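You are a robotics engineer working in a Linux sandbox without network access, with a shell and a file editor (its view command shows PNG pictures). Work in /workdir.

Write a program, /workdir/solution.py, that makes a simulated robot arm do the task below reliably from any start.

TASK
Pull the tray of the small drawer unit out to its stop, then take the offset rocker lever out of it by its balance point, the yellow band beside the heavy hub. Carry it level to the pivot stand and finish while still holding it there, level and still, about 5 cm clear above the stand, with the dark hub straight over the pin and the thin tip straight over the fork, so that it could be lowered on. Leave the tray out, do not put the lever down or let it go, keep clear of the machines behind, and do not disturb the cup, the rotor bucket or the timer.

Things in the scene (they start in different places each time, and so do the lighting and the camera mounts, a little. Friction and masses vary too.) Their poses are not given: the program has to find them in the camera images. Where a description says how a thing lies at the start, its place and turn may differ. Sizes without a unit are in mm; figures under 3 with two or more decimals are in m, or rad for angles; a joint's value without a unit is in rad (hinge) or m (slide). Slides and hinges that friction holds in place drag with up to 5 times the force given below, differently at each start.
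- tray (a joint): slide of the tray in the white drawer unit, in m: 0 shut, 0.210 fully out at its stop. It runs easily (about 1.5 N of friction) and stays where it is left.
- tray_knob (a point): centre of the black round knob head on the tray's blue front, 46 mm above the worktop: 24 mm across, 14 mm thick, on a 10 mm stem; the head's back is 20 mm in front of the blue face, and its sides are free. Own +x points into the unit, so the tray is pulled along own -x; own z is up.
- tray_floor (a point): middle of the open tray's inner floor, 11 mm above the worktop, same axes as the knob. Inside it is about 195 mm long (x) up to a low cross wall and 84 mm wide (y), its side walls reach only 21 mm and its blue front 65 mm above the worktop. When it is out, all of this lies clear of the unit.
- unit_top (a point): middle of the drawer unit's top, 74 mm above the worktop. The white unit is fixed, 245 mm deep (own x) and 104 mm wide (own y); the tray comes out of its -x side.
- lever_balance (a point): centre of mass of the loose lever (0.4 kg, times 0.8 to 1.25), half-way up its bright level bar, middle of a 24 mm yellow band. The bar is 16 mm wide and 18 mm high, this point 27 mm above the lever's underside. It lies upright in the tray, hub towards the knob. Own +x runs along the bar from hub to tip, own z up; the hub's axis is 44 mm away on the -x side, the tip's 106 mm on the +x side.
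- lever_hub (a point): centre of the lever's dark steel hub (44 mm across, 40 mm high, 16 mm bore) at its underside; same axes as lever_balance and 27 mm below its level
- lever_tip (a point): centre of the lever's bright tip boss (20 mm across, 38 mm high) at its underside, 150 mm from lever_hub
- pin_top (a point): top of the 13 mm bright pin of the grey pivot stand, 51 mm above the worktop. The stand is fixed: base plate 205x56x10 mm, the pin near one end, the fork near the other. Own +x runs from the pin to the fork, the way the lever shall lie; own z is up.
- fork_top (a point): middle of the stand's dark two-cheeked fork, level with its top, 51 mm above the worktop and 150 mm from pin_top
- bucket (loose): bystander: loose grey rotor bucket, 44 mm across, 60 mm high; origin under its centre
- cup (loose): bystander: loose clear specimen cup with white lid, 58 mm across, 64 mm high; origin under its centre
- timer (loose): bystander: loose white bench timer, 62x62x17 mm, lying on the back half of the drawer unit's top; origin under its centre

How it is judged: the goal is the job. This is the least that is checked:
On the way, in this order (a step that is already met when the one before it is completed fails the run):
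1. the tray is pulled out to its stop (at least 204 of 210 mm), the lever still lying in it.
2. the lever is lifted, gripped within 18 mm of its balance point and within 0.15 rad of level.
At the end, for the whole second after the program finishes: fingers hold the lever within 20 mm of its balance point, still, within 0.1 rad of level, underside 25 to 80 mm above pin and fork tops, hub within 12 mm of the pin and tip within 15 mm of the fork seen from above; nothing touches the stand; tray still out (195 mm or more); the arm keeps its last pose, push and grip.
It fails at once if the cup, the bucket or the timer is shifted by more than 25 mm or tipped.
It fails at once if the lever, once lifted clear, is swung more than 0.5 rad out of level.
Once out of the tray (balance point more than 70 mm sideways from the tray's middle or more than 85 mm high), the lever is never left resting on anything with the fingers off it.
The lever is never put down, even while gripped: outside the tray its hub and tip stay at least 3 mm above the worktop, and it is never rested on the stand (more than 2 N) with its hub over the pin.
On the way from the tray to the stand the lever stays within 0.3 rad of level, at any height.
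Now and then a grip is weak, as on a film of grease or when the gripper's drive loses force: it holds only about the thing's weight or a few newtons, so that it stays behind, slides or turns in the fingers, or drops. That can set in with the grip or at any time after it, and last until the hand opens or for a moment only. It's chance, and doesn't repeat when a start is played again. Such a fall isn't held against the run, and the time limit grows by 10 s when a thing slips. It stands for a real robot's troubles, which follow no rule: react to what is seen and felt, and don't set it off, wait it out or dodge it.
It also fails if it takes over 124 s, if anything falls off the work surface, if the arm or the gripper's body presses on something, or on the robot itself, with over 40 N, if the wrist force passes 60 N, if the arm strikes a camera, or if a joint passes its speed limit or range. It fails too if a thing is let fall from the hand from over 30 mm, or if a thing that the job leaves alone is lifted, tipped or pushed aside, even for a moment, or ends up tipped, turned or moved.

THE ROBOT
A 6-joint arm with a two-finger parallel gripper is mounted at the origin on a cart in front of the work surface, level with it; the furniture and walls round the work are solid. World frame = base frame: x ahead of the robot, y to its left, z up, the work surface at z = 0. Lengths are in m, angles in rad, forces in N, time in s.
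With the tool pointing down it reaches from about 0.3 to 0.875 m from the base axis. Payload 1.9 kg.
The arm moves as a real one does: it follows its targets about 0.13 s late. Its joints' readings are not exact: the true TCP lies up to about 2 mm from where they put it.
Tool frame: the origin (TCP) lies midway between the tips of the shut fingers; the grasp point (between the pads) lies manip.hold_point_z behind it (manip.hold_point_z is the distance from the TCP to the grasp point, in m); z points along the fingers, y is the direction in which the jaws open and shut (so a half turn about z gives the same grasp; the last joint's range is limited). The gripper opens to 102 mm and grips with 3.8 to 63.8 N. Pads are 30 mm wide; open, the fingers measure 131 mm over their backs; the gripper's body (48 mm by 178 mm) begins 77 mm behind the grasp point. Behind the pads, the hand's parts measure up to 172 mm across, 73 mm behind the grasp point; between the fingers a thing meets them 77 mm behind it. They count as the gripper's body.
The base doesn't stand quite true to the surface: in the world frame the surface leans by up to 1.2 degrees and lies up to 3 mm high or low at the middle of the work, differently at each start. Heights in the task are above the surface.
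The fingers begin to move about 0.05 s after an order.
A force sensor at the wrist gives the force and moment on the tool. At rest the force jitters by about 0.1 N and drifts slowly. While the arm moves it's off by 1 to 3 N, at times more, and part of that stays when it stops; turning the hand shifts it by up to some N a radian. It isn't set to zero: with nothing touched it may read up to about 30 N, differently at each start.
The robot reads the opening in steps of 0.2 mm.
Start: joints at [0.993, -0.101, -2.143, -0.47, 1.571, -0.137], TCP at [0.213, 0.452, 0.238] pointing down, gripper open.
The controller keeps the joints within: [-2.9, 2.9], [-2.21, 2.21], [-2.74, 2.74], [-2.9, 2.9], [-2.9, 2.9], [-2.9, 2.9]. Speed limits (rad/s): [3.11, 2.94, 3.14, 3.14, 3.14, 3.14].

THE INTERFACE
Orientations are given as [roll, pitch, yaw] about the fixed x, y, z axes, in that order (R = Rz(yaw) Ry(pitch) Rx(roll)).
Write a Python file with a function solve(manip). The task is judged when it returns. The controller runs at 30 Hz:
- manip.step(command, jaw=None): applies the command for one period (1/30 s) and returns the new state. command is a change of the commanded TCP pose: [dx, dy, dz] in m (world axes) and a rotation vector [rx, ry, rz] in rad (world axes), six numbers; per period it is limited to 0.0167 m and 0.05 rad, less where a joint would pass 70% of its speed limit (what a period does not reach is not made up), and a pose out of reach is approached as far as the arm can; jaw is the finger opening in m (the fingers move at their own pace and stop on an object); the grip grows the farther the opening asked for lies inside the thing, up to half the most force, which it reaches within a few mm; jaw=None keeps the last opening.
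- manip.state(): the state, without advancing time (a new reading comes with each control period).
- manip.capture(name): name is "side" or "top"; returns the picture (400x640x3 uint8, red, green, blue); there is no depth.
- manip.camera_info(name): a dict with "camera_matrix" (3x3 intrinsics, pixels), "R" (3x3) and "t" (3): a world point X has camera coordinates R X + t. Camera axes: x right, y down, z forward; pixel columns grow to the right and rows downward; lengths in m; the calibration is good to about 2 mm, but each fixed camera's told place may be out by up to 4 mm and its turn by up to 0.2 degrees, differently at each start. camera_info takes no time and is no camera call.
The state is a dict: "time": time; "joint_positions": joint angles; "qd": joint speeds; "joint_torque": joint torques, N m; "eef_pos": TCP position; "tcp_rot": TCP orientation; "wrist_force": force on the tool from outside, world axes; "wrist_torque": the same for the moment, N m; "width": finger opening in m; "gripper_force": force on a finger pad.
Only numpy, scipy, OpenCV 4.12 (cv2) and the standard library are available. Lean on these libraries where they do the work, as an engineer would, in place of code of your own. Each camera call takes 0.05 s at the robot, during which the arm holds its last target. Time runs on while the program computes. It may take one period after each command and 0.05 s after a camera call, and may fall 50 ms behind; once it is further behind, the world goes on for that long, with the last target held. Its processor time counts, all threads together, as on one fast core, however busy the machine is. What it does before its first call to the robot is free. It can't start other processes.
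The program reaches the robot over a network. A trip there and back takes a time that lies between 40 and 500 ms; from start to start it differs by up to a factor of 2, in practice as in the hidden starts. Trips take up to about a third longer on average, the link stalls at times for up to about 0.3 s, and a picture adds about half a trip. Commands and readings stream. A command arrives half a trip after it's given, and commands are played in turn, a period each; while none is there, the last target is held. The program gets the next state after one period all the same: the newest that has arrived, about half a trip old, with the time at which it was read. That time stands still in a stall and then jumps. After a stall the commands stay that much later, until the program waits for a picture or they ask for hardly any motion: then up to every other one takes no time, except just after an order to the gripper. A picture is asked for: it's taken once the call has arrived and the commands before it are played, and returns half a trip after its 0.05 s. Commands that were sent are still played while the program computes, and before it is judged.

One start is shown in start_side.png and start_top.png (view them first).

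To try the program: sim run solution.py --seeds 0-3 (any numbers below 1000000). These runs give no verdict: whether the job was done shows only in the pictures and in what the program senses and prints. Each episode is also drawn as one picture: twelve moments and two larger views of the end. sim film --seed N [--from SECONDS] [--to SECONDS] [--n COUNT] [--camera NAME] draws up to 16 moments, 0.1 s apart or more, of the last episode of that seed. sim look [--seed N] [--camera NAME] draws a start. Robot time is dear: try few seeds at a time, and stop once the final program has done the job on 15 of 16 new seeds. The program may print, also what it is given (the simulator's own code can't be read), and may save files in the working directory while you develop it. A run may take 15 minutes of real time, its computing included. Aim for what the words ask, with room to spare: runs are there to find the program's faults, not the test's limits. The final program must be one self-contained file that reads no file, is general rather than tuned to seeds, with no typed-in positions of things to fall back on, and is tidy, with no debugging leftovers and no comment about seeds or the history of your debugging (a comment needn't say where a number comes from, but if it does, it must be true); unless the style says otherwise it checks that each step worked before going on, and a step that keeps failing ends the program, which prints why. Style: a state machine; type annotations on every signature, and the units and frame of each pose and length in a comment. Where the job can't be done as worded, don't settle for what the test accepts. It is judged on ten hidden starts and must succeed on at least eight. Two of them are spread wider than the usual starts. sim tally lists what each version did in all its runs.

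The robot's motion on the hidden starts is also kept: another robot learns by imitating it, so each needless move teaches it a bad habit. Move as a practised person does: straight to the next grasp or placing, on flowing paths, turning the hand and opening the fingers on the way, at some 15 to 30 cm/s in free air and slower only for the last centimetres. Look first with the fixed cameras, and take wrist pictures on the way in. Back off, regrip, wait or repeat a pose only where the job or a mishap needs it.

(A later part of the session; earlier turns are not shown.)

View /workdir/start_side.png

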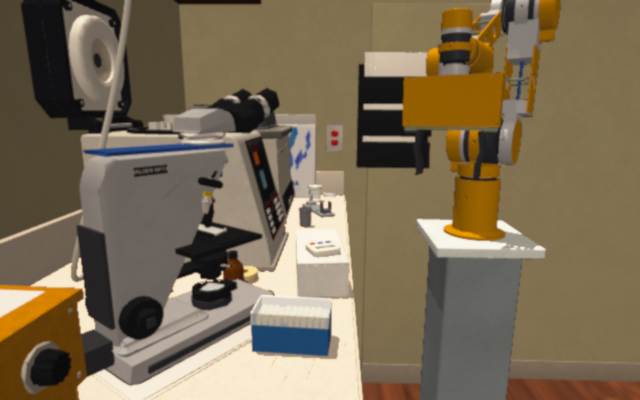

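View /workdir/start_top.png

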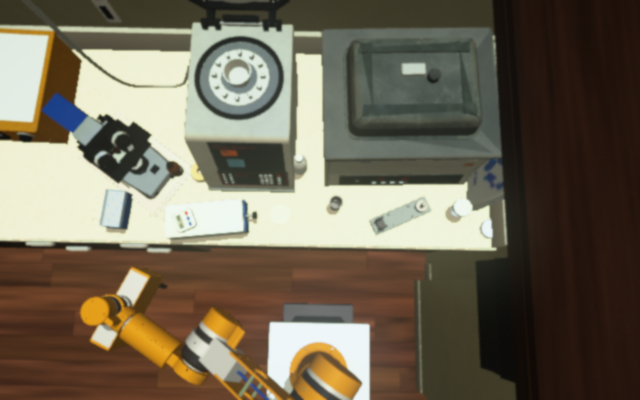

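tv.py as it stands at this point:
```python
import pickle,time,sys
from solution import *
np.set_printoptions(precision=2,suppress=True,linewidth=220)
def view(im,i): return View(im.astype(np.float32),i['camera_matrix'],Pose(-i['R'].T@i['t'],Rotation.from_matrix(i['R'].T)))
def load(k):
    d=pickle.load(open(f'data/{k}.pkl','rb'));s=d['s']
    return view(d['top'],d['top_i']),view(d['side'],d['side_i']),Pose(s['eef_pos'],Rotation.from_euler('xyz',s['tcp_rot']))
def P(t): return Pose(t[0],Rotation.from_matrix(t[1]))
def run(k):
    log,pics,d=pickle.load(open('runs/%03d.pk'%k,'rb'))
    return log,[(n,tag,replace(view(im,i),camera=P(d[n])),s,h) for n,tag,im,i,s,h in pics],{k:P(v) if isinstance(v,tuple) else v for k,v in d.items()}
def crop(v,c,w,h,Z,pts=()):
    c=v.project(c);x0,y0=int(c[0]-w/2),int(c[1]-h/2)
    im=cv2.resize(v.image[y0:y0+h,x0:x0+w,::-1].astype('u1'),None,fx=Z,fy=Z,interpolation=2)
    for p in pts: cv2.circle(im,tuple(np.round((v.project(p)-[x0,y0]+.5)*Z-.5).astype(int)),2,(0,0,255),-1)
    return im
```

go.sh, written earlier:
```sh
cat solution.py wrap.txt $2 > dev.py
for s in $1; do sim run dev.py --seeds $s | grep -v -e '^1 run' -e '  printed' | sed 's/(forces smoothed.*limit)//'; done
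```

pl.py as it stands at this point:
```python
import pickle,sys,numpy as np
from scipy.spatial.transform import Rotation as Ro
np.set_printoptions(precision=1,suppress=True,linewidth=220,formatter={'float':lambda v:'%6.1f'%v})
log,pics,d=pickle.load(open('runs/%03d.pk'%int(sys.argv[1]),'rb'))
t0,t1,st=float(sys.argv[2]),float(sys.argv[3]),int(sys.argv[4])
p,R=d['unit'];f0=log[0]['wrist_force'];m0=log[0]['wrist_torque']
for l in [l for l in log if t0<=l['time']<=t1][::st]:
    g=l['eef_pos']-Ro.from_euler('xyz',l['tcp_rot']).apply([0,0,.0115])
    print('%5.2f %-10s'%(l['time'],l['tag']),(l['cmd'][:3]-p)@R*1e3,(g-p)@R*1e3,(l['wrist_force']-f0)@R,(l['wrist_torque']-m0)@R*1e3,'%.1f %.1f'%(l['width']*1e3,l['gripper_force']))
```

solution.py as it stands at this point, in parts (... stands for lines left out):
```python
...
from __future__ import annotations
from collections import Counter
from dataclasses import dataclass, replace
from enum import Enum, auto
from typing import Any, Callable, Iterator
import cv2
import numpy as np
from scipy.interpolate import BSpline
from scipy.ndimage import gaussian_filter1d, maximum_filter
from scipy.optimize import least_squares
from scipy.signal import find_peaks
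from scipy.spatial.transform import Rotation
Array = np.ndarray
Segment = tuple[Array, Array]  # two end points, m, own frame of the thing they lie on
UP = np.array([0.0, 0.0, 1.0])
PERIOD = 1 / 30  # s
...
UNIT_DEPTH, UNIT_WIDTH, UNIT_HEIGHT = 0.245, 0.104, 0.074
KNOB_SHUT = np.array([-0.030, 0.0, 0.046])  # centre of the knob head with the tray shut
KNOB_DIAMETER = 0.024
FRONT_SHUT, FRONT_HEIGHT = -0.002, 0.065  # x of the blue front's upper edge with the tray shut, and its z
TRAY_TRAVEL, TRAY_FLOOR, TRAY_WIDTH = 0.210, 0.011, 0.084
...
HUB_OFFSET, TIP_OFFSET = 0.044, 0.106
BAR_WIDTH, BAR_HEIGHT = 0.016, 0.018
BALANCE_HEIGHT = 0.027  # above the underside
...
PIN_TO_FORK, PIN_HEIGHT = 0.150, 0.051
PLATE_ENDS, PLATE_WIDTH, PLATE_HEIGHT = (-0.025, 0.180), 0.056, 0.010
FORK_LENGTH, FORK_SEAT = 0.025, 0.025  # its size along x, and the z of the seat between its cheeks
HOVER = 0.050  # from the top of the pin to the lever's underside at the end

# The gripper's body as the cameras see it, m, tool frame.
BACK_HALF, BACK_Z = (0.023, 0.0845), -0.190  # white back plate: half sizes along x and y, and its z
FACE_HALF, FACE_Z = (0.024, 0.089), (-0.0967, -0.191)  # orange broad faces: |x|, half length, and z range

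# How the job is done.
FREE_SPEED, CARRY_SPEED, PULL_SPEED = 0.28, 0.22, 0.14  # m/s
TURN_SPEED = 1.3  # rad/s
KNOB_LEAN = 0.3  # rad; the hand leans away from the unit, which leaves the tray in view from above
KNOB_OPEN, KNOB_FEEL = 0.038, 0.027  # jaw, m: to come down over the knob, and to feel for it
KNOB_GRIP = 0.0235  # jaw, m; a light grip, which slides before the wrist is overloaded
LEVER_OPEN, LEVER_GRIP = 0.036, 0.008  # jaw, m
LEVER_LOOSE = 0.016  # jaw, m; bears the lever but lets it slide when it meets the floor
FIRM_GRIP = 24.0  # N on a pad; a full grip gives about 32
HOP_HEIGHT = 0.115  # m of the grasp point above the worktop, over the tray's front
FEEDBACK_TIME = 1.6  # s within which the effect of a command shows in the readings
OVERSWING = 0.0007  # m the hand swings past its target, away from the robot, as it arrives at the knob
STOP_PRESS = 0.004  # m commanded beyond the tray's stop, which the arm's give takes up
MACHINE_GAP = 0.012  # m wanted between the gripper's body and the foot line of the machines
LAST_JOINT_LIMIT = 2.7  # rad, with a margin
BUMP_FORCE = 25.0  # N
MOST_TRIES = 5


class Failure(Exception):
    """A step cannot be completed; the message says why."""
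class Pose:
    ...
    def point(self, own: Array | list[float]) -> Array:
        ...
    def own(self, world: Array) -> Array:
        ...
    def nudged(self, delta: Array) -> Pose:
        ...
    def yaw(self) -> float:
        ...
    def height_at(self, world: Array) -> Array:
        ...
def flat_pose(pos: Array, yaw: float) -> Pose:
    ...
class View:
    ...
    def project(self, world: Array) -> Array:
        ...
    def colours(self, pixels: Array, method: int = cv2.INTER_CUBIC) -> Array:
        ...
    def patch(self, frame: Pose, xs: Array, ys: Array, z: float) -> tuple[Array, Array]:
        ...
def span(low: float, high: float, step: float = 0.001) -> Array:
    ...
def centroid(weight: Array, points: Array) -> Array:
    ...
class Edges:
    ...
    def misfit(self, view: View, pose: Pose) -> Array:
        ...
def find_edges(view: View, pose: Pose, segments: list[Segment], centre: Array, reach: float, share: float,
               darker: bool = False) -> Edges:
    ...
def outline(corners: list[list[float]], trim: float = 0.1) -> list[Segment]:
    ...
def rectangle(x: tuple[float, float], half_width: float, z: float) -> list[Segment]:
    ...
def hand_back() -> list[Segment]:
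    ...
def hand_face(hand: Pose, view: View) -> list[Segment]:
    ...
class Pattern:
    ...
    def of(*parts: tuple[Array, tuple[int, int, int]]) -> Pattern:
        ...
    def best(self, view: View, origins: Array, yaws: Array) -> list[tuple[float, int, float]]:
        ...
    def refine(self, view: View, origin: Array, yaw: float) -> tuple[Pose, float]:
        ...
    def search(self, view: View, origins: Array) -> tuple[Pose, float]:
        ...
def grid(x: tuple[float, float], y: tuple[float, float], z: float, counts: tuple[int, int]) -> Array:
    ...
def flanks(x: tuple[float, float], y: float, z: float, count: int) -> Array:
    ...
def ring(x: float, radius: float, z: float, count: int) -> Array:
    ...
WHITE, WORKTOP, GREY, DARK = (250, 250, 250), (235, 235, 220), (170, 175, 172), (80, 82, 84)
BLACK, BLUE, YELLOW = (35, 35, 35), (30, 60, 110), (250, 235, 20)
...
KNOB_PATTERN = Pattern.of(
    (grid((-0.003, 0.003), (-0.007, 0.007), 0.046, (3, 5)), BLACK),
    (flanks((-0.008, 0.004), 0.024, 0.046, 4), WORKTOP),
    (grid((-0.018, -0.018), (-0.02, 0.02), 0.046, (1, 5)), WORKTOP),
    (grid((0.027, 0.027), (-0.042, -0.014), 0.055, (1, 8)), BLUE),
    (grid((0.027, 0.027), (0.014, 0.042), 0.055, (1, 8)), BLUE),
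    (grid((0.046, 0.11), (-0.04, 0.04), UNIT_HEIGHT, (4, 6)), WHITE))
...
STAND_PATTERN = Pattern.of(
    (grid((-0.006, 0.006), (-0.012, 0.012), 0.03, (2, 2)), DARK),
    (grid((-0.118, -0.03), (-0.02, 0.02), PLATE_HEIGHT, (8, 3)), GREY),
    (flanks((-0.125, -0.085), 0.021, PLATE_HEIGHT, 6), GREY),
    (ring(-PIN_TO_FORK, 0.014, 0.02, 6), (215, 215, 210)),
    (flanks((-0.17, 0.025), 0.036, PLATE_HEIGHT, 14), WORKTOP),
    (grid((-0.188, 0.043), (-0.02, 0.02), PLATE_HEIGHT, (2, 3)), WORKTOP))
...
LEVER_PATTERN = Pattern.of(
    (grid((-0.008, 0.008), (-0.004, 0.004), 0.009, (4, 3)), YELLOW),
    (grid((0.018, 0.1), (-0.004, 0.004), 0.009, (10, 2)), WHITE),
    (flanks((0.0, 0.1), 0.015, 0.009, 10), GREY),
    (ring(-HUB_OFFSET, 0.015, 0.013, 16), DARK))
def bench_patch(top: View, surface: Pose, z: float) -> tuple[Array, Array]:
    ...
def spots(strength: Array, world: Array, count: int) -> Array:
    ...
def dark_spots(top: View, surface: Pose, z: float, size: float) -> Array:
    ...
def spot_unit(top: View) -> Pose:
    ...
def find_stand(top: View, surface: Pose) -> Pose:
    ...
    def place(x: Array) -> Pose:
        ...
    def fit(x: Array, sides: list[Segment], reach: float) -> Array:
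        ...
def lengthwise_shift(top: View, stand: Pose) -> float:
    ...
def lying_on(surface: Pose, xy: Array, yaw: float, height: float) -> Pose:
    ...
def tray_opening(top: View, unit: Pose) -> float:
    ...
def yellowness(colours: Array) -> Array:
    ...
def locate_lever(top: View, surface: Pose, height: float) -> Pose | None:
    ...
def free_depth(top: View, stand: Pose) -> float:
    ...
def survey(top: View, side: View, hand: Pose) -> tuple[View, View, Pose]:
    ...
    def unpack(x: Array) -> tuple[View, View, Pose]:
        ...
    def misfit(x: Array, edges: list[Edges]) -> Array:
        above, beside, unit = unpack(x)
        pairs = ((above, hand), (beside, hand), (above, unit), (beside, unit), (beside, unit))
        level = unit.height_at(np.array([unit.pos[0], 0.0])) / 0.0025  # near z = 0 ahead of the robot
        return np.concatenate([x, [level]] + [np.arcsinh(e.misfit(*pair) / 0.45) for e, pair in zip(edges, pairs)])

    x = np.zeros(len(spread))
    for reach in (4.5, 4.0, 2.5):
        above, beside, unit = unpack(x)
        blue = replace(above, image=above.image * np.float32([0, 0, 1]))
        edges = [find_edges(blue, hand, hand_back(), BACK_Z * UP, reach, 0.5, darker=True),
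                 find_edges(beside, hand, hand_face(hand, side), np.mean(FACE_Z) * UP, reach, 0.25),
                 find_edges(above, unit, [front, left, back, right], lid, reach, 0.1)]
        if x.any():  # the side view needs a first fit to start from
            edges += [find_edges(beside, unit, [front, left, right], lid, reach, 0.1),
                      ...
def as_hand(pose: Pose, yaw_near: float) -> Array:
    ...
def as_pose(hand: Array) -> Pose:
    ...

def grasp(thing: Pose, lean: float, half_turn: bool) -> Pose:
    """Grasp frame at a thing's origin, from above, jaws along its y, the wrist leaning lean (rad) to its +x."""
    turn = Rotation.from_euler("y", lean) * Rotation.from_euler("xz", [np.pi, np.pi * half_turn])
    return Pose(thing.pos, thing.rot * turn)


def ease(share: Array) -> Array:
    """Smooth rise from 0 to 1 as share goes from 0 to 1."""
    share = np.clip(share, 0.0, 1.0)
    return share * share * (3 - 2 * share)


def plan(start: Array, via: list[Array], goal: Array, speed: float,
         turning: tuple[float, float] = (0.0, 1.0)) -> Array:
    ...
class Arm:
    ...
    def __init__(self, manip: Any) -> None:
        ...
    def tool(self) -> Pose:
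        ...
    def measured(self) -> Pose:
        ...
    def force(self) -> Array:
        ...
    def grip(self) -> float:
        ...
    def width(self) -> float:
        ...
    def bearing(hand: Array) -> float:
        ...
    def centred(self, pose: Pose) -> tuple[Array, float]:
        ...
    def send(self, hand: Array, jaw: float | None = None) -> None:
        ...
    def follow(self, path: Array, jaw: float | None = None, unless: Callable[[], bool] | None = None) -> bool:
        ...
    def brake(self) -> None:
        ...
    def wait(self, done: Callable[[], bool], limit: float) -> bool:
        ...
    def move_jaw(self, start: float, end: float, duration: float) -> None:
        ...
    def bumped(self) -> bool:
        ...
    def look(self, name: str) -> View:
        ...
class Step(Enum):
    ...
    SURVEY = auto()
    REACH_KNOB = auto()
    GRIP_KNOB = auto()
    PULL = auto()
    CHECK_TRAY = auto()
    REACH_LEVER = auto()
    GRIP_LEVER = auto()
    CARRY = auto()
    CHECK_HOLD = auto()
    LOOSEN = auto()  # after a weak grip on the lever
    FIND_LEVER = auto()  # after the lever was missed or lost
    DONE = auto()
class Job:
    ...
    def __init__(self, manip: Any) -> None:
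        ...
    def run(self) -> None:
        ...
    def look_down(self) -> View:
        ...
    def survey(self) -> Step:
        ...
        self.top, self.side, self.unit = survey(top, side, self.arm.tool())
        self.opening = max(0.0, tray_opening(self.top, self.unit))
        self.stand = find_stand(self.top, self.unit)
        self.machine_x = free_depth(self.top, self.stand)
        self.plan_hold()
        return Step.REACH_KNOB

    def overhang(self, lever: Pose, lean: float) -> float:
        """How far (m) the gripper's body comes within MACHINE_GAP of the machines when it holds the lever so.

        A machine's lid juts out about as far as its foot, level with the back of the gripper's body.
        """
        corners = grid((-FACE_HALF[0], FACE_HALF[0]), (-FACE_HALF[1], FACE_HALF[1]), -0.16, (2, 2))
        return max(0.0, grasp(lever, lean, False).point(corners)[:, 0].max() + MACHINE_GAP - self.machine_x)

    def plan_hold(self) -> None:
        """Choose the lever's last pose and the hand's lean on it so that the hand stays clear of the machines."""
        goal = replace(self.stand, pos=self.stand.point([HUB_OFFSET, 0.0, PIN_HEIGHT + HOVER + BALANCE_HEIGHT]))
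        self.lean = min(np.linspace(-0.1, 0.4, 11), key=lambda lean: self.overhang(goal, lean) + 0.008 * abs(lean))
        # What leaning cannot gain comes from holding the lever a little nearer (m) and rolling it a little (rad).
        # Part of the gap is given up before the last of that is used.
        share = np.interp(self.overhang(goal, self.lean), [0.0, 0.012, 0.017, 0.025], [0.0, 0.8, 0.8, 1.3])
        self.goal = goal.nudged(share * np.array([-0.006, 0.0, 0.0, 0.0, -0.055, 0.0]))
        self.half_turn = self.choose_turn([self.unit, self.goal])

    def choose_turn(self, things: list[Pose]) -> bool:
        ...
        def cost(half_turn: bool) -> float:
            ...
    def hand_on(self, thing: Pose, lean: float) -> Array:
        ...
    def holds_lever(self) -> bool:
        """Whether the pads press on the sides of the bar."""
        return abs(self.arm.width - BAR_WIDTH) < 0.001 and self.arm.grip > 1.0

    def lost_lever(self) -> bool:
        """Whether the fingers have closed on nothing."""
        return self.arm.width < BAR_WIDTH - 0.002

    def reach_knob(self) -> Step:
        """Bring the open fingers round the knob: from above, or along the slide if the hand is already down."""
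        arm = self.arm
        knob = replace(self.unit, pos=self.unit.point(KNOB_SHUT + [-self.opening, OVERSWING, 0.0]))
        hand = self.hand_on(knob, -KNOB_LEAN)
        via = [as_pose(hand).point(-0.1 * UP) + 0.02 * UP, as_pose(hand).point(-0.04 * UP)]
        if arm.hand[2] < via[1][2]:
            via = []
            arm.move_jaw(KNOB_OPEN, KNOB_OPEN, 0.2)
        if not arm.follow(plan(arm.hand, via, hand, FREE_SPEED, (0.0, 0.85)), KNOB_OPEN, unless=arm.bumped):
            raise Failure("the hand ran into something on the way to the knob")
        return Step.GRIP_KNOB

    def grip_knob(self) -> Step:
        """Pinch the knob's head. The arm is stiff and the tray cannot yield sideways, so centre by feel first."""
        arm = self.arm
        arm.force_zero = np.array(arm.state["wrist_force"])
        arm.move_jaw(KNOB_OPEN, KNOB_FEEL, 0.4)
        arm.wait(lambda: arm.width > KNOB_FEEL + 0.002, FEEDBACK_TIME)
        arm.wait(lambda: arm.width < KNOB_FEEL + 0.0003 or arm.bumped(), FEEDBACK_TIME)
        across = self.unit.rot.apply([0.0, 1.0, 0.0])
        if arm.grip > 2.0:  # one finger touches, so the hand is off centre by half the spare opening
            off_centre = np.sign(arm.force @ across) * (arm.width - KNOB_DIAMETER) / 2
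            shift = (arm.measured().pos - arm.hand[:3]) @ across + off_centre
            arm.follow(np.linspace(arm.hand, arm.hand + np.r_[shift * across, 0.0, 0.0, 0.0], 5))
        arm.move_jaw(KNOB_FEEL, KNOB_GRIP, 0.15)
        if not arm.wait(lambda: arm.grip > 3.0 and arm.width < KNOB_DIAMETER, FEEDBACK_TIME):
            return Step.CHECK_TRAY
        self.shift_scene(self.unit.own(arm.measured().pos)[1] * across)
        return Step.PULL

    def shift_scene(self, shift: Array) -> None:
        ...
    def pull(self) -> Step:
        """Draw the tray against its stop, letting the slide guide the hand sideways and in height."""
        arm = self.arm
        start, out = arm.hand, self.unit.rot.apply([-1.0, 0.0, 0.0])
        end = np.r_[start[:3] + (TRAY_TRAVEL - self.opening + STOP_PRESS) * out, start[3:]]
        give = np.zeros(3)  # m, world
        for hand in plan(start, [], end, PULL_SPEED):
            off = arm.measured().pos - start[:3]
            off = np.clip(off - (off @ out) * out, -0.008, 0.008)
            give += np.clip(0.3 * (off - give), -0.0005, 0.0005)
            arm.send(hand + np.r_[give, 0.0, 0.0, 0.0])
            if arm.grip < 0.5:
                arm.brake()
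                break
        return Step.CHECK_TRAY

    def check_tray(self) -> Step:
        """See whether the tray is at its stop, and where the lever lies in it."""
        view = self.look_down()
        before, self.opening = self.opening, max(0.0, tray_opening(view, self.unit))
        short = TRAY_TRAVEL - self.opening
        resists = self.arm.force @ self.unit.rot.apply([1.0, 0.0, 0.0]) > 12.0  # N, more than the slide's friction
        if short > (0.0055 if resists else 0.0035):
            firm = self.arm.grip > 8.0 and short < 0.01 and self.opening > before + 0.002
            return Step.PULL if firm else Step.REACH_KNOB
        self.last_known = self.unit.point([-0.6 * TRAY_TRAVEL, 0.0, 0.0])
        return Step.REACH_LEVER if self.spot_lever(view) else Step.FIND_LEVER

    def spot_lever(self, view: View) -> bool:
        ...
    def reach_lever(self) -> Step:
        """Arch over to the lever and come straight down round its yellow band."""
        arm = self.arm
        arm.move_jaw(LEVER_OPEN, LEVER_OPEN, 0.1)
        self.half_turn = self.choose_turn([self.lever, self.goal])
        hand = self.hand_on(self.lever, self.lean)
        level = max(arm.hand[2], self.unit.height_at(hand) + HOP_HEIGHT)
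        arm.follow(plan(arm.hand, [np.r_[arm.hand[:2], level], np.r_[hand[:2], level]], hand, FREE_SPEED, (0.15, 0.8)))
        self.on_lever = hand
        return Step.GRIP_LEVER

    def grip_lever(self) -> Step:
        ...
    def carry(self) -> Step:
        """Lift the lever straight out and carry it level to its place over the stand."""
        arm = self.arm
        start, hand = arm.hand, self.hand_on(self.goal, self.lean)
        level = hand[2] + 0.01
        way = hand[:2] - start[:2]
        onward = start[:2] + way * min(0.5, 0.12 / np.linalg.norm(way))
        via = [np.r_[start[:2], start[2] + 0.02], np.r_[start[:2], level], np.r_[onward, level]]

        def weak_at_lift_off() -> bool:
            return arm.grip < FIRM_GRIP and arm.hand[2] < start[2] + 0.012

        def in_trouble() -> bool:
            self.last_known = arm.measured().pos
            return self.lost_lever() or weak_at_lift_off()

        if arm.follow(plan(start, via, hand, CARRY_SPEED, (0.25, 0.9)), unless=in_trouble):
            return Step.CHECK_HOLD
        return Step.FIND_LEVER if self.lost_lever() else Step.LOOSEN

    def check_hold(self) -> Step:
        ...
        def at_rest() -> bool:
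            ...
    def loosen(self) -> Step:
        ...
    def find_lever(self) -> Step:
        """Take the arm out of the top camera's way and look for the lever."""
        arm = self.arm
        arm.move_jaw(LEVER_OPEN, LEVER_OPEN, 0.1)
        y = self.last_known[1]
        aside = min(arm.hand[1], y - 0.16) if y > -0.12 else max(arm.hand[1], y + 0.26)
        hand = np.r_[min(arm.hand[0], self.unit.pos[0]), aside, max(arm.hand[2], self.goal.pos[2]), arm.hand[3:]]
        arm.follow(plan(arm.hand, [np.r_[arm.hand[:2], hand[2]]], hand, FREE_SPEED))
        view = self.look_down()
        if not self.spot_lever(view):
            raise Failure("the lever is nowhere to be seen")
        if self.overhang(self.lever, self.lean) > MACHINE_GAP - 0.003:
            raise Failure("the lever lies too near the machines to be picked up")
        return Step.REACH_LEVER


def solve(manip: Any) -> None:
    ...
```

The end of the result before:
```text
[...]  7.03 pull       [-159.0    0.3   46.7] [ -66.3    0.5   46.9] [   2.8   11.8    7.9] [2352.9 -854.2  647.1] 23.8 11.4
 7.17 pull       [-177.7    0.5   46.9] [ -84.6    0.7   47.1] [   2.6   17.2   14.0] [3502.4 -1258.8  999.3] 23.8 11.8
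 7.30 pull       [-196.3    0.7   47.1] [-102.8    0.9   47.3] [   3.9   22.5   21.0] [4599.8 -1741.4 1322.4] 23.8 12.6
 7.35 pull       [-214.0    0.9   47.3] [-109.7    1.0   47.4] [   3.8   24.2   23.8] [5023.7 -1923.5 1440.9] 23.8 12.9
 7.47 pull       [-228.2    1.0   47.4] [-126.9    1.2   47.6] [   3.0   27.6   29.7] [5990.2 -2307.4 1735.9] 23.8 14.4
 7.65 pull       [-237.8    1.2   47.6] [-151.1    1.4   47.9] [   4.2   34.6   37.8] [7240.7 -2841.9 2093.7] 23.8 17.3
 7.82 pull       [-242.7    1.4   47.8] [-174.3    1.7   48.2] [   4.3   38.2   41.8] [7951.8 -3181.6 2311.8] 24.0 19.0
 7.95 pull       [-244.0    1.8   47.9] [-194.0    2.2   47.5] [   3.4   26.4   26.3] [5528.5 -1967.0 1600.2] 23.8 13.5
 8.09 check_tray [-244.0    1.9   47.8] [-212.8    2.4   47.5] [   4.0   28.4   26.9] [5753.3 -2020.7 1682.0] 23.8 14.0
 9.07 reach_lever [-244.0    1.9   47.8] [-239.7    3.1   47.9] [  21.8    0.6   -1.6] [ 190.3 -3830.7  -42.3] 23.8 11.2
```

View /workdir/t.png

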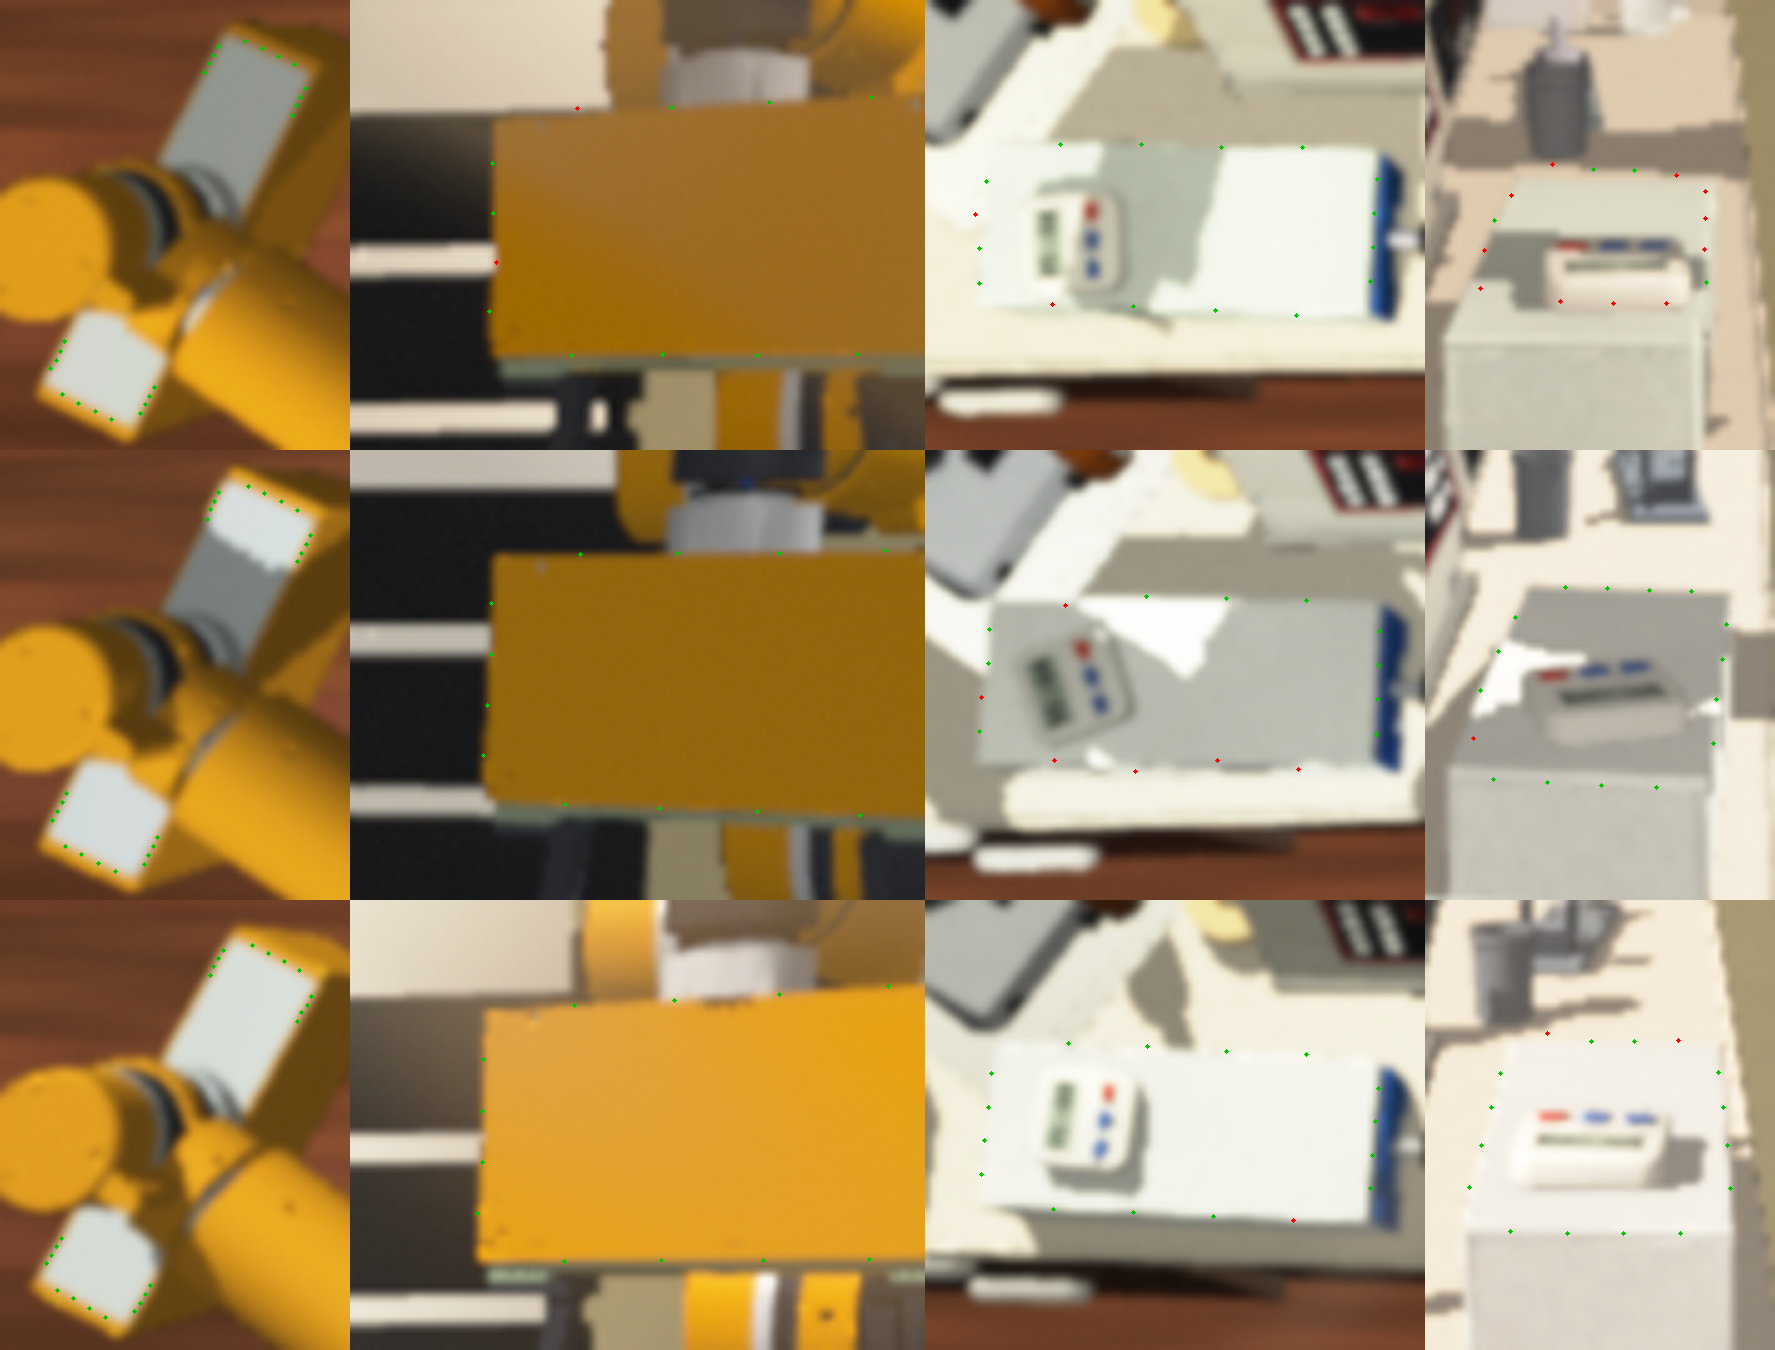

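```bash
cd /workdir; python3 - <<'E'
s=open('solution.py').read()
s=s.replace("0.28, 0.22, 0.14","0.28, 0.22, 0.13")
s=s.replace("KNOB_OPEN, KNOB_FEEL","KNOB_ROLL = 0.25  # rad about the round knob, towards the robot: away from the machines, and the pads cannot wedge\nKNOB_OPEN, KNOB_FEEL",1)
s=s.replace('''        knob = replace(self.unit, pos=self.unit.point(KNOB_SHUT + [-self.opening, OVERSWING, 0.0]))
''','''        near = -np.sign(self.unit.own(np.zeros(3))[1]) * -1.0
        knob = Pose(self.unit.point(KNOB_SHUT + [-self.opening, near * OVERSWING, 0.0]),
                    self.unit.rot * Rotation.from_euler("x", -near * KNOB_ROLL))
'''.replace("-np.sign(self.unit.own(np.zeros(3))[1]) * -1.0","np.sign(self.unit.own(np.zeros(3))[1])  # the robot's side of the unit"))
s=s.replace('''        across = self.unit.rot.apply([0.0, 1.0, 0.0])
''','''        across = as_pose(arm.hand).rot.apply([0.0, 1.0, 0.0])
''')
s=s.replace("        self.shift_scene(self.unit.own(arm.measured().pos)[1] * across)\n","        knob = self.unit.point(KNOB_SHUT - [self.opening, 0.0, 0.0])\n        self.shift_scene((arm.measured().pos - knob) @ across * across)\n")
a=s.index("        give = np.zeros(3)");b=s.index("            if arm.grip < 0.5")
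s=s[:a]+'''        origin = arm.measured().pos
        give = np.zeros(3)  # m, world
        for hand in plan(start, [], end, PULL_SPEED):
            # The readings are late, so carry the drift seen so far on to where the command is now.
            moved = arm.measured().pos - origin
            seen, ahead = moved @ out, (hand[:3] - start[:3]) @ out
            drift = (moved - seen * out) * (1 + (ahead - seen) * seen / (seen ** 2 + 0.03 ** 2))
            off = origin - start[:3] + drift
            off = np.clip(off - (off @ out) * out, -0.008, 0.008)
            give += np.clip(0.3 * (off - give), -0.0005, 0.0005)
            arm.send(hand + np.r_[give, 0.0, 0.0, 0.0])
'''+s[b:]
a=s.index("        way = hand[:2] - start[:2]");b=s.index("        def weak_at_lift_off")
s=s[:a]+'''        # Rise straight, or parallel to the hub's face if the way is near the machines, and close in on them last.
        safe_x = self.machine_x - FACE_HALF[1] - 2 * MACHINE_GAP
        sideways = self.lever.rot.apply([0.0, 1.0, 0.0])[:2]
        above = start[:2] - np.clip(start[0] - safe_x, 0.0, 0.03) * sideways * np.sign(sideways[0])
        way = hand[:2] - above
        onward = above + way * min(0.5, 0.12 / np.linalg.norm(way))
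        onward[0] = min(onward[0], safe_x)
        via = [np.r_[start[:2], start[2] + 0.03], np.r_[above, level], np.r_[onward, level]]

'''+s[b:]
s=s.replace("or parallel to the hub's face if the way is near the machines","or a little sideways if the machines are near")
open('solution.py','w').write(s)
E
cat > t10.py <<'E'
from tv import *
import solution
fe=find_edges
for sh in (.1,.04,.02,.2):
  out=[]
  solution.find_edges=lambda v,p,s,c,r,share,**kw: fe(v,p,s,c,r,sh if share==.1 else share,**kw)
  for k in (0,1,3,4,5,6,7,8,9,10,11,14,15,16,18,19,20,21,22,23):
    log,pics,d=pickle.load(open('runs/%03d.pk'%k,'rb'));s=pics[1][4];hand=Pose(s['eef_pos'],Rotation.from_euler('xyz',s['tcp_rot']))
    a,b,u=survey(view(*pics[0][2:4]),view(*pics[1][2:4]),hand)
    g=np.array([u.own(l['eef_pos']-Rotation.from_euler('xyz',l['tcp_rot']).apply([0,0,.0115])) for l in log if l['tag']=='pull']);g=g[g[:,0]<g[0,0]-.004]
    py=np.polyfit(g[:,0]+.03,g[:,1],1);n=g[:,0]>-.11;pz=np.polyfit(g[n,0],g[n,2],1)
    out.append([py[1]*1e3,np.degrees(py[0]),np.degrees(pz[0]),tray_opening(replace(a,image=pics[2][2].astype('f')),u)*1e3])
  out=np.array(out);print(sh,out.mean(0),out.std(0),abs(out-out.mean(0)).max(0))
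E
python3 t10.py; sh go.sh "340" h2.txt; sh go.sh "205 220 285"
```

```text
0.1 [  0.51  -0.16   0.17 208.17] [1.17 0.2  0.36 0.91] [3.28 0.51 1.15 2.68]
0.04 [  0.5   -0.16   0.16 208.18] [1.15 0.19 0.36 0.89] [3.27 0.51 1.14 2.6 ]
0.02 [  0.5   -0.16   0.16 208.18] [1.15 0.19 0.36 0.89] [3.27 0.51 1.14 2.6 ]
0.2 [  0.49  -0.14   0.19 208.21] [1.26 0.22 0.32 0.92] [3.26 0.44 1.17 2.72]
seed 340: stopped at 9.89 s: the arm or the gripper's body pressed on something with over 40 N (gripper body/arm wrist3 on water_bath_c14) (9.89 s, 0.15 s of it while the program computed)
  peaks : {'wrist_N': 46.45, 'joint_speed': 0.47}
    runs/024.pk
      1.2 survey     peak  0 F [-0.1 -0.1  0. ] w 101.9 g 0 open 0.4 lean 0.00 turn 0 stand [ 444.8 -446.9    3.5] yaw 1.62 goalshift [ 44.  -0. 128.]
      3.8 reach_knob peak  4 F [ 0.  -3.3  1.8] w 38.0 g 0 
      5.6 grip_knob  peak 11 F [-10.1  -1.1   3.4] w 23.8 g 7 in unit [-30.1   0.1  46.5]
      7.9 pull       peak 12 F [-4.8  7.5  0.3] w 23.8 g 11 in unit [-205.5    1.5   45.1]
      8.7 check_tray peak  9 F [-14.2  16.3  10.6] w 23.8 g 11 open 206.7 hand [-238.8    1.7   44.6] lever [-133.6    6.6   38. ] -0.01
seed 340 drawn, picture: /workdir/pics/film_39_340.png
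seed 205: ran (19.19 s, 0.15 s of it while the program computed)
  peaks : {'wrist_N': 26.54, 'joint_speed': 0.41}
    runs/025.pk
      1.4 survey     peak  0 F [ 0.  -0.1 -0.1] w 101.9 g 0 open 1.8 lean 0.40 turn 0 stand [ 541.5 -305.1   -6.8] yaw 1.66 goalshift [ 44.7   7.4 128. ]
      3.8 reach_knob peak  3 F [-1.   0.8  1.1] w 38.0 g 0 
      6.0 grip_knob  peak 11 F [-7.8 -2.5  3.8] w 23.8 g 6 in unit [-31.2   0.1  46.6]
      8.2 pull       peak 25 F [-10.8   2.5   6.3] w 23.8 g 11 in unit [-196.8    2.5   49. ]
      9.1 check_tray peak 13 F [ 5.4 19.  -6.5] w 23.8 g 11 open 206.6 hand [-240.9    3.4   50.3] lever [-134.9   -3.4   38. ] -0.05
     11.2 reach_lever peak 21 F [ 2.7 -0.  -0.5] w 35.9 g 0 
     12.1 grip_lever peak  2 F [ 0.2 -1.8  0.9] w 15.9 g 32 
     14.8 carry      peak  8 F [-0.3 -1.  -6.2] w 15.9 g 32 
     15.9 check_hold peak  7 F [ 0.9 -0.  -6. ] w 15.9 g 32 in stand [ 45.3   7.1 128.6] q6 -2.15
    end w 15.9 g 32
seed 205 drawn, picture: /workdir/pics/film_40_205.png
seed 220: ran (18.61 s, 0.16 s of it while the program computed)
  peaks : {'wrist_N': 21.33, 'joint_speed': 0.39}
    runs/026.pk
      1.5 survey     peak  0 F [ 0.  -0.1 -0.1] w 101.9 g 0 open 3.2 lean 0.00 turn 0 stand [ 526.8 -203.1    0.6] yaw 2.12 goalshift [ 44.  -0. 128.]
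      3.9 reach_knob peak  3 F [ 2.4  0.1 -0.5] w 38.0 g 0 
      6.0 grip_knob  peak 10 F [-9.  -2.8  4. ] w 23.8 g 9 in unit [-32.8   0.1  46.6]
      8.2 pull       peak 21 F [  9.3   4.3 -17.6] w 23.8 g 11 in unit [-199.7    1.    45.4]
      9.3 check_tray peak 21 F [-1.6 20.5 -3.1] w 23.8 g 11 open 207.3 hand [-239.9    1.4   46.2] lever [-133.9    5.5   38. ] 0.04
     10.7 reach_lever peak 21 F [-2.9  0.   2.9] w 35.9 g 0 
     11.6 grip_lever peak  4 F [ 0.   0.9 -0. ] w 15.9 g 32 
     14.0 carry      peak  9 F [ 0.5  0.9 -3.5] w 15.9 g 32 
     15.1 check_hold peak  5 F [-0.8  0.5 -3.8] w 15.9 g 32 in stand [ 44.4  -0.6 128.7] q6 -2.57
    end w 15.9 g 32
seed 220 drawn, picture: /workdir/pics/film_41_220.png
seed 285: ran (16.69 s, 0.13 s of it while the program computed)
  peaks : {'wrist_N': 13.56, 'joint_speed': 0.44}
    runs/027.pk
      1.1 survey     peak  0 F [-0.1 -0.  -0.1] w 101.9 g 0 open 1.7 lean 0.00 turn 0 stand [ 454.6 -402.3   -1. ] yaw 1.17 goalshift [ 44.  -0. 128.]
      3.6 reach_knob peak  2 F [-0.2 -0.9 -0.2] w 38.0 g 0 
      5.2 grip_knob  peak  9 F [ 2.6  2.  -1.4] w 23.8 g 3 in unit [-31.6   0.1  46.4]
      7.4 pull       peak 12 F [ 2.8  7.3 -1.2] w 23.8 g 11 in unit [-215.     0.5   45.7]
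      8.2 check_tray peak 10 F [ 4.4 14.2 -0.3] w 23.8 g 11 open 205.9 hand [-240.5    0.5   45.6] lever [-137.     5.8   38. ] -0.01
      9.6 reach_lever peak 15 F [-1.   3.6 -0.8] w 35.9 g 0 
     10.4 grip_lever peak  9 F [-2.9  0.7  8.3] w 15.9 g 32 
     13.3 carry      peak  9 F [ 1.5  0.3 -3.9] w 15.9 g 32 
     13.9 check_hold peak  4 F [ 0.3  1.3 -3.3] w 15.9 g 32 in stand [ 44.8   0.  128.4] q6 -1.94
    end w 15.9 g 32
seed 285 drawn, picture: /workdir/pics/film_42_285.png
```

```bash
cd /workdir; cat > t11.py <<'E'
from tv import *
np.set_printoptions(precision=0)
C=lambda z:grid((-.024,.024),(-.089,.089),z,(2,2))
def far(h):
    o=[]
    for z in(-.077,-.18):
        p=as_pose(h).point(C(z));p=p[np.argsort(-p[:,0])[:2]];o.append(p[p[:,1].argmin()]*1e3)
    return np.concatenate(o)
for k in (17,24):
    log,pics,d=run(k);print(k,d['machine_x'])
    for l in log[-24::3]: print(l['tag'],l['time'],far(l['cmd']),'meas',far(np.r_[l['eef_pos']-Rotation.from_euler('xyz',l['tcp_rot']).apply([0,0,.0115]),l['tcp_rot']]))
st=[p for p in pics if p[1]=='check_tray'][0][4];hand=as_hand(grasp(d['lever'],0,False),st[5]);level=.115+d['unit'].height_at(hand)
for t in ((.15,.8),(.5,.92)):
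    print(t)
    for h in plan(st,[np.r_[st[:2],level],np.r_[hand[:2],level]],hand,.28,t)[::3]: print(h[:3]*1e3,far(h))
E
python3 t11.py
```

```text
17 0.6105043290744823
pull 6.3 [598.  70. 115. 602.  40. 213.] meas [590. 122. 114. 594.  92. 213.]
pull 6.3917 [600.  56. 115. 605.  27. 213.] meas [590. 122. 114. 594.  92. 213.]
pull 6.5583 [603.  42. 115. 607.  13. 213.] meas [591. 114. 114. 596.  84. 213.]
pull 6.6583 [605.  29. 115. 609.  -1. 213.] meas [593. 103. 114. 597.  73. 212.]
pull 6.7583 [607.  15. 115. 611. -15. 213.] meas [594.  94. 114. 599.  64. 212.]
pull 6.8583 [609.   1. 115. 613. -29. 213.] meas [596.  84. 114. 600.  54. 212.]
pull 6.9583 [611. -13. 115. 615. -43. 213.] meas [598.  71. 114. 602.  41. 212.]
pull 7.0 [613. -27. 115. 617. -56. 213.] meas [599.  65. 114. 603.  35. 212.]
24 0.6105043290744823
reach_lever 8.8667 [ 602.  -92.  134.  583. -126.  229.] meas [ 602.  -88.  133.  582. -122.  228.]
reach_lever 8.9833 [ 602.  -92.  136.  583. -126.  232.] meas [ 602.  -88.  133.  582. -122.  228.]
reach_lever 9.0833 [ 602.  -92.  146.  583. -125.  242.] meas [ 602.  -88.  133.  582. -122.  228.]
reach_lever 9.1167 [ 602.  -89.  165.  582. -122.  261.] meas [ 602.  -88.  133.  582. -122.  228.]
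reach_lever 9.2167 [ 601.  -74.  188.  583. -104.  285.] meas [ 602.  -88.  133.  583. -122.  228.]
reach_lever 9.325 [600. -43. 200. 586. -65. 300.] meas [ 603.  -91.  134.  583. -124.  229.]
reach_lever 9.425 [599.  -9. 197. 591. -20. 299.] meas [ 603.  -91.  134.  583. -125.  230.]
reach_lever 9.6 [598.  19. 182. 595.  16. 285.] meas [ 602.  -92.  146.  583. -125.  241.]
(0.15, 0.8)
[527. -59.  47.] [ 602.  -92.  134.  583. -126.  229.]
[527. -59.  49.] [ 602.  -92.  136.  583. -126.  232.]
[527. -58.  60.] [ 602.  -92.  146.  583. -125.  242.]
[526. -55.  78.] [ 602.  -89.  165.  582. -122.  261.]
[524. -43. 101.] [ 601.  -74.  188.  583. -104.  285.]
[519. -19. 115.] [600. -43. 200. 586. -65. 300.]
[513.   8. 115.] [599.  -9. 197. 591. -20. 299.]
[508.  31. 103.] [598.  19. 182. 595.  16. 285.]
[506.  43.  83.] [597.  33. 161. 597.  34. 263.]
[505.  48.  65.] [596.  38. 142. 596.  38. 245.]
[505.  49.  51.] [596.  39. 129. 595.  40. 232.]
[505.  50.  43.] [596.  39. 121. 595.  40. 224.]
[505.  50.  40.] [596.  39. 117. 595.  40. 220.]
[505.  50.  39.] [596.  39. 117. 595.  40. 220.]
(0.5, 0.92)
[527. -59.  47.] [ 602.  -92.  134.  583. -126.  229.]
[527. -59.  48.] [ 602.  -92.  135.  583. -126.  231.]
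[527. -58.  55.] [ 602.  -92.  142.  583. -125.  238.]
[526. -57.  68.] [ 602.  -91.  155.  582. -124.  251.]
[525. -52.  86.] [ 601.  -86.  173.  581. -120.  268.]
[523. -43. 102.] [ 599.  -76.  189.  579. -110.  284.]
[520. -27. 112.] [596. -61. 199. 576. -94. 295.]
[517.  -9. 116.] [592. -43. 203. 573. -76. 298.]
[513.  10. 115.] [589. -23. 201. 570. -55. 298.]
[509.  27. 107.] [589.   0. 193. 574. -24. 292.]
[507.  39.  93.] [592.  20. 176. 583.   7. 278.]
[506.  45.  77.] [594.  32. 157. 591.  28. 259.]
[505.  48.  63.] [596.  38. 140. 595.  38. 243.]
[505.  49.  52.] [596.  39. 129. 595.  40. 232.]
[505.  50.  44.] [596.  39. 122. 595.  40. 225.]
[505.  50.  40.] [596.  39. 118. 595.  40. 221.]
[505.  50.  39.] [596.  39. 117. 595.  40. 220.]
```

```bash
cd /workdir; python3 - <<'E'
s=open('solution.py').read()
a=s.index("    def overhang");b=s.index("    def plan_hold")
s=s[:a]+'''    def overhang(self, lever: Pose, lean: float) -> float:
        """How far (m) the gripper's body comes too near the machines when it holds the lever so.

        The gap is wanted at the back of the body, which is level with a lid that juts out.
        """
        held = grasp(lever, lean, False)
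        needed = max(farthest(held, BODY_Z[0]) + 0.003, farthest(held, BODY_Z[1]) + MACHINE_GAP)
        return max(0.0, needed - self.machine_x)

'''+s[b:]
s=s.replace('''def ease(share''','''def farthest(held: Pose, z: float) -> float:
    """Largest world x (m) of the gripper body's cross-section at z (m) of the grasp frame."""
    x, y = FACE_HALF
    return float(held.point(grid((-x, x), (-y, y), z, (2, 2)))[:, 0].max())


def ease(share''')
s=s.replace("\n# How the job is done.","BODY_Z = (-0.077, -0.16)  # grasp frame: where the body begins, and where it is level with the machines' lids\n\n# How the job is done.")
s=s.replace("LAST_JOINT_LIMIT =","PASSING_GAP = 0.027  # m, the same on the way, where the machines may stand nearer than behind the stand\nLAST_JOINT_LIMIT =",1)
s=s.replace("self.machine_x - FACE_HALF[1] - 2 * MACHINE_GAP","self.machine_x - FACE_HALF[1] - PASSING_GAP")
s=s.replace("KNOB_ROLL = 0.25  # rad about the round knob, towards the robot: away from the machines, and the pads cannot wedge","KNOB_ROLLS = (0.25, 0.31, 0.37, 0.43)  # rad about the round knob, towards the robot; the first keeps the pads from wedging")
a=s.index("    def reach_knob");b=s.index("        via = [as_pose(hand).point(-0.1")
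s=s[:a]+'''    def hand_on_knob(self, opening: float, roll: float) -> Array:
        """The hand on the knob with the tray opening (m) out, rolled by roll (rad) towards the robot."""
        near = np.sign(self.unit.own(np.zeros(3))[1])  # the robot's side of the unit
        knob = Pose(self.unit.point(KNOB_SHUT + [-opening, near * OVERSWING, 0.0]),
                    self.unit.rot * Rotation.from_euler("x", -near * roll))
        return self.hand_on(knob, -KNOB_LEAN)

    def passes_clear(self, hand: Array) -> bool:
        """Whether the gripper's body keeps its passing distance from the machines."""
        return max(farthest(as_pose(hand), z) for z in BODY_Z) < self.machine_x - PASSING_GAP

    def reach_knob(self) -> Step:
        """Bring the open fingers round the knob: from above, or along the slide if the hand is already down."""
        arm = self.arm
        roll = next((r for r in KNOB_ROLLS if self.passes_clear(self.hand_on_knob(TRAY_TRAVEL, r))), KNOB_ROLLS[-1])
        hand = self.hand_on_knob(self.opening, roll)
'''+s[b:]
s=s.replace('''        arm.follow(plan(arm.hand, [np.r_[arm.hand[:2], level], np.r_[hand[:2], level]], hand, FREE_SPEED, (0.15, 0.8)))
''','''        turning = (0.15, 0.8) if self.passes_clear(np.r_[arm.hand[:3], hand[3:]]) else (0.5, 0.92)
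        arm.follow(plan(arm.hand, [np.r_[arm.hand[:2], level], np.r_[hand[:2], level]], hand, FREE_SPEED, turning))
''')
s=s.replace('"""Arch over to the lever and come straight down round its yellow band."""','"""Arch over to the lever and come straight down round its yellow band; turn late if the machines are near."""')
s=s.replace("        if short > (0.0055 if resists else 0.0035):","        if short > (0.006 if resists else 0.0035):")
s=s.replace("[front, left, right], lid, reach, 0.1)","[front, left, right], lid, reach, 0.05)").replace("[front, left, back, right], lid, reach, 0.1)","[front, left, back, right], lid, reach, 0.05)")
s=s.replace("self.overhang(self.lever, self.lean) > MACHINE_GAP - 0.003","self.overhang(self.lever, self.lean) > MACHINE_GAP")
open('solution.py','w').write(s)
E
sh go.sh "340" h2.txt; sh go.sh "290"; cat > t12.py <<'E'
from tv import *
import glob
for k in range(len(glob.glob('runs/*.pk'))):
    log,pics,d=run(k);c=[p for p in pics if p[1]=='check_tray']
    if not c: continue
    u=d['unit'];v=c[-1][2];g=[u.own(l['eef_pos']-Rotation.from_euler('xyz',l['tcp_rot']).apply([0,0,.0115]))[0] for l in log if l['tag']=='pull']
    s=c[-1][3];e=u.own(s['eef_pos']-Rotation.from_euler('xyz',s['tcp_rot']).apply([0,0,.0115]))[0]
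    o0=tray_opening(pics[0][2],u);print(k,'%.1f  + travel %.1f = %.1f  seen %.1f'%(o0*1e3,(g[0]-e)*1e3,(o0+g[0]-e)*1e3,tray_opening(v,u)*1e3))
E
python3 t12.py
```

```text
seed 340: ran (18.89 s, 0.14 s of it while the program computed)
  peaks : {'wrist_N': 19.14, 'joint_speed': 0.5}
    runs/028.pk
      1.2 survey     peak  0 F [-0.1 -0.1  0. ] w 101.9 g 0 open 0.4 lean 0.00 turn 0 stand [ 444.8 -446.9    3.5] yaw 1.62 goalshift [ 44.  -0. 128.]
      3.8 reach_knob peak  4 F [-0.2 -3.4  0.8] w 38.0 g 0 
      5.5 grip_knob  peak 12 F [-10.2  -1.4   2.8] w 23.8 g 5 in unit [-30.1   0.2  46.5]
      7.9 pull       peak 12 F [-4.1  7.9 -0.8] w 23.8 g 11 in unit [-204.4    1.6   45. ]
      8.6 check_tray peak  9 F [-10.   17.1   5.9] w 23.8 g 11 open 206.7 hand [-238.6    1.8   44.6] lever [-133.5    6.6   38. ] -0.02
     10.8 reach_lever peak 21 F [1.  3.2 0.3] w 35.9 g 0 
    forced weak
     11.8 grip_lever peak  3 F [-0.3  2.3 -0.3] w 15.9 g 32 
     14.7 carry      peak  7 F [-0.6  2.6 -5.3] w 15.9 g 11 
     15.8 check_hold peak  6 F [-0.1  2.6 -4.6] w 15.9 g 11 in stand [ 44.6  -0.4 128.7] q6 -2.48
    end w 15.9 g 11
seed 340 drawn, picture: /workdir/pics/film_43_340.png
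seed 290: ran (16.87 s, 0.15 s of it while the program computed)
  peaks : {'wrist_N': 22.81, 'joint_speed': 0.44}
    runs/029.pk
      1.2 survey     peak  0 F [ 0.  0. -0.] w 101.9 g 0 open 3.4 lean 0.25 turn 0 stand [ 521.2 -201.8    1.2] yaw 1.91 goalshift [ 44.  -0. 128.]
      3.5 reach_knob peak  4 F [ 1.  -1.6 -1. ] w 38.0 g 0 
      5.2 grip_knob  peak 17 F [11.4  3.2 -7.1] w 23.8 g 8 in unit [-33.3   0.1  46.5]
      7.4 pull       peak 14 F [-0.5  6.9 -3. ] w 23.8 g 11 in unit [-205.9   -0.3   45.5]
      8.3 check_tray peak  8 F [ 5.5 22.6 -6.3] w 23.8 g 11 open 207.5 hand [-238.8   -0.2   45.4] lever [-131.8   -2.4   38. ] -0.04
     10.1 reach_lever peak 24 F [0.2 0.7 0.4] w 35.9 g 0 
     10.9 grip_lever peak  5 F [-1.8 -0.1  4.9] w 15.9 g 32 
     13.2 carry      peak  9 F [ 1.3 -1.1 -2.4] w 15.9 g 32 
     14.0 check_hold peak  3 F [ 0.2 -0.5 -2. ] w 15.9 g 32 in stand [ 44.7  -0.5 128.5] q6 -2.27
    end w 15.9 g 32
seed 290 drawn, picture: /workdir/pics/film_44_290.png
0 4.2  + travel 205.9 = 210.1  seen 208.8
1 4.2  + travel 208.9 = 213.1  seen 208.9
2 1.4  + travel 210.0 = 211.4  seen 208.7
3 1.4  + travel 210.0 = 211.3  seen 208.7
4 3.8  + travel 207.4 = 211.2  seen 208.5
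5 3.2  + travel 209.1 = 212.3  seen 208.7
6 1.6  + travel 208.5 = 210.2  seen 207.8
7 0.1  + travel 210.7 = 210.8  seen 207.3
8 -0.0  + travel 210.8 = 210.7  seen 208.8
9 2.1  + travel 209.2 = 211.3  seen 209.0
10 1.0  + travel 209.7 = 210.6  seen 208.8
11 3.1  + travel 208.1 = 211.3  seen 208.0
12 3.8  + travel 207.0 = 210.8  seen 208.5
13 1.6  + travel 208.3 = 209.9  seen 207.8
14 3.2  + travel 206.7 = 209.9  seen 207.0
15 2.9  + travel 207.2 = 210.1  seen 208.0
16 4.1  + travel 206.6 = 210.8  seen 209.5
18 1.8  + travel 208.9 = 210.7  seen 206.6
19 3.0  + travel 207.3 = 210.3  seen 208.9
20 3.7  + travel 207.6 = 211.3  seen 207.9
21 2.4  + travel 209.3 = 211.7  seen 208.5
22 3.6  + travel 207.7 = 211.3  seen 208.6
23 1.8  + travel 209.7 = 211.5  seen 207.3
24 0.4  + travel 208.7 = 209.1  seen 206.7
25 1.8  + travel 209.7 = 211.5  seen 206.6
26 3.2  + travel 207.1 = 210.3  seen 207.3
27 1.7  + travel 208.9 = 210.6  seen 205.9
28 0.4  + travel 208.6 = 209.0  seen 206.7
29 3.4  + travel 205.4 = 208.9  seen 207.5
```

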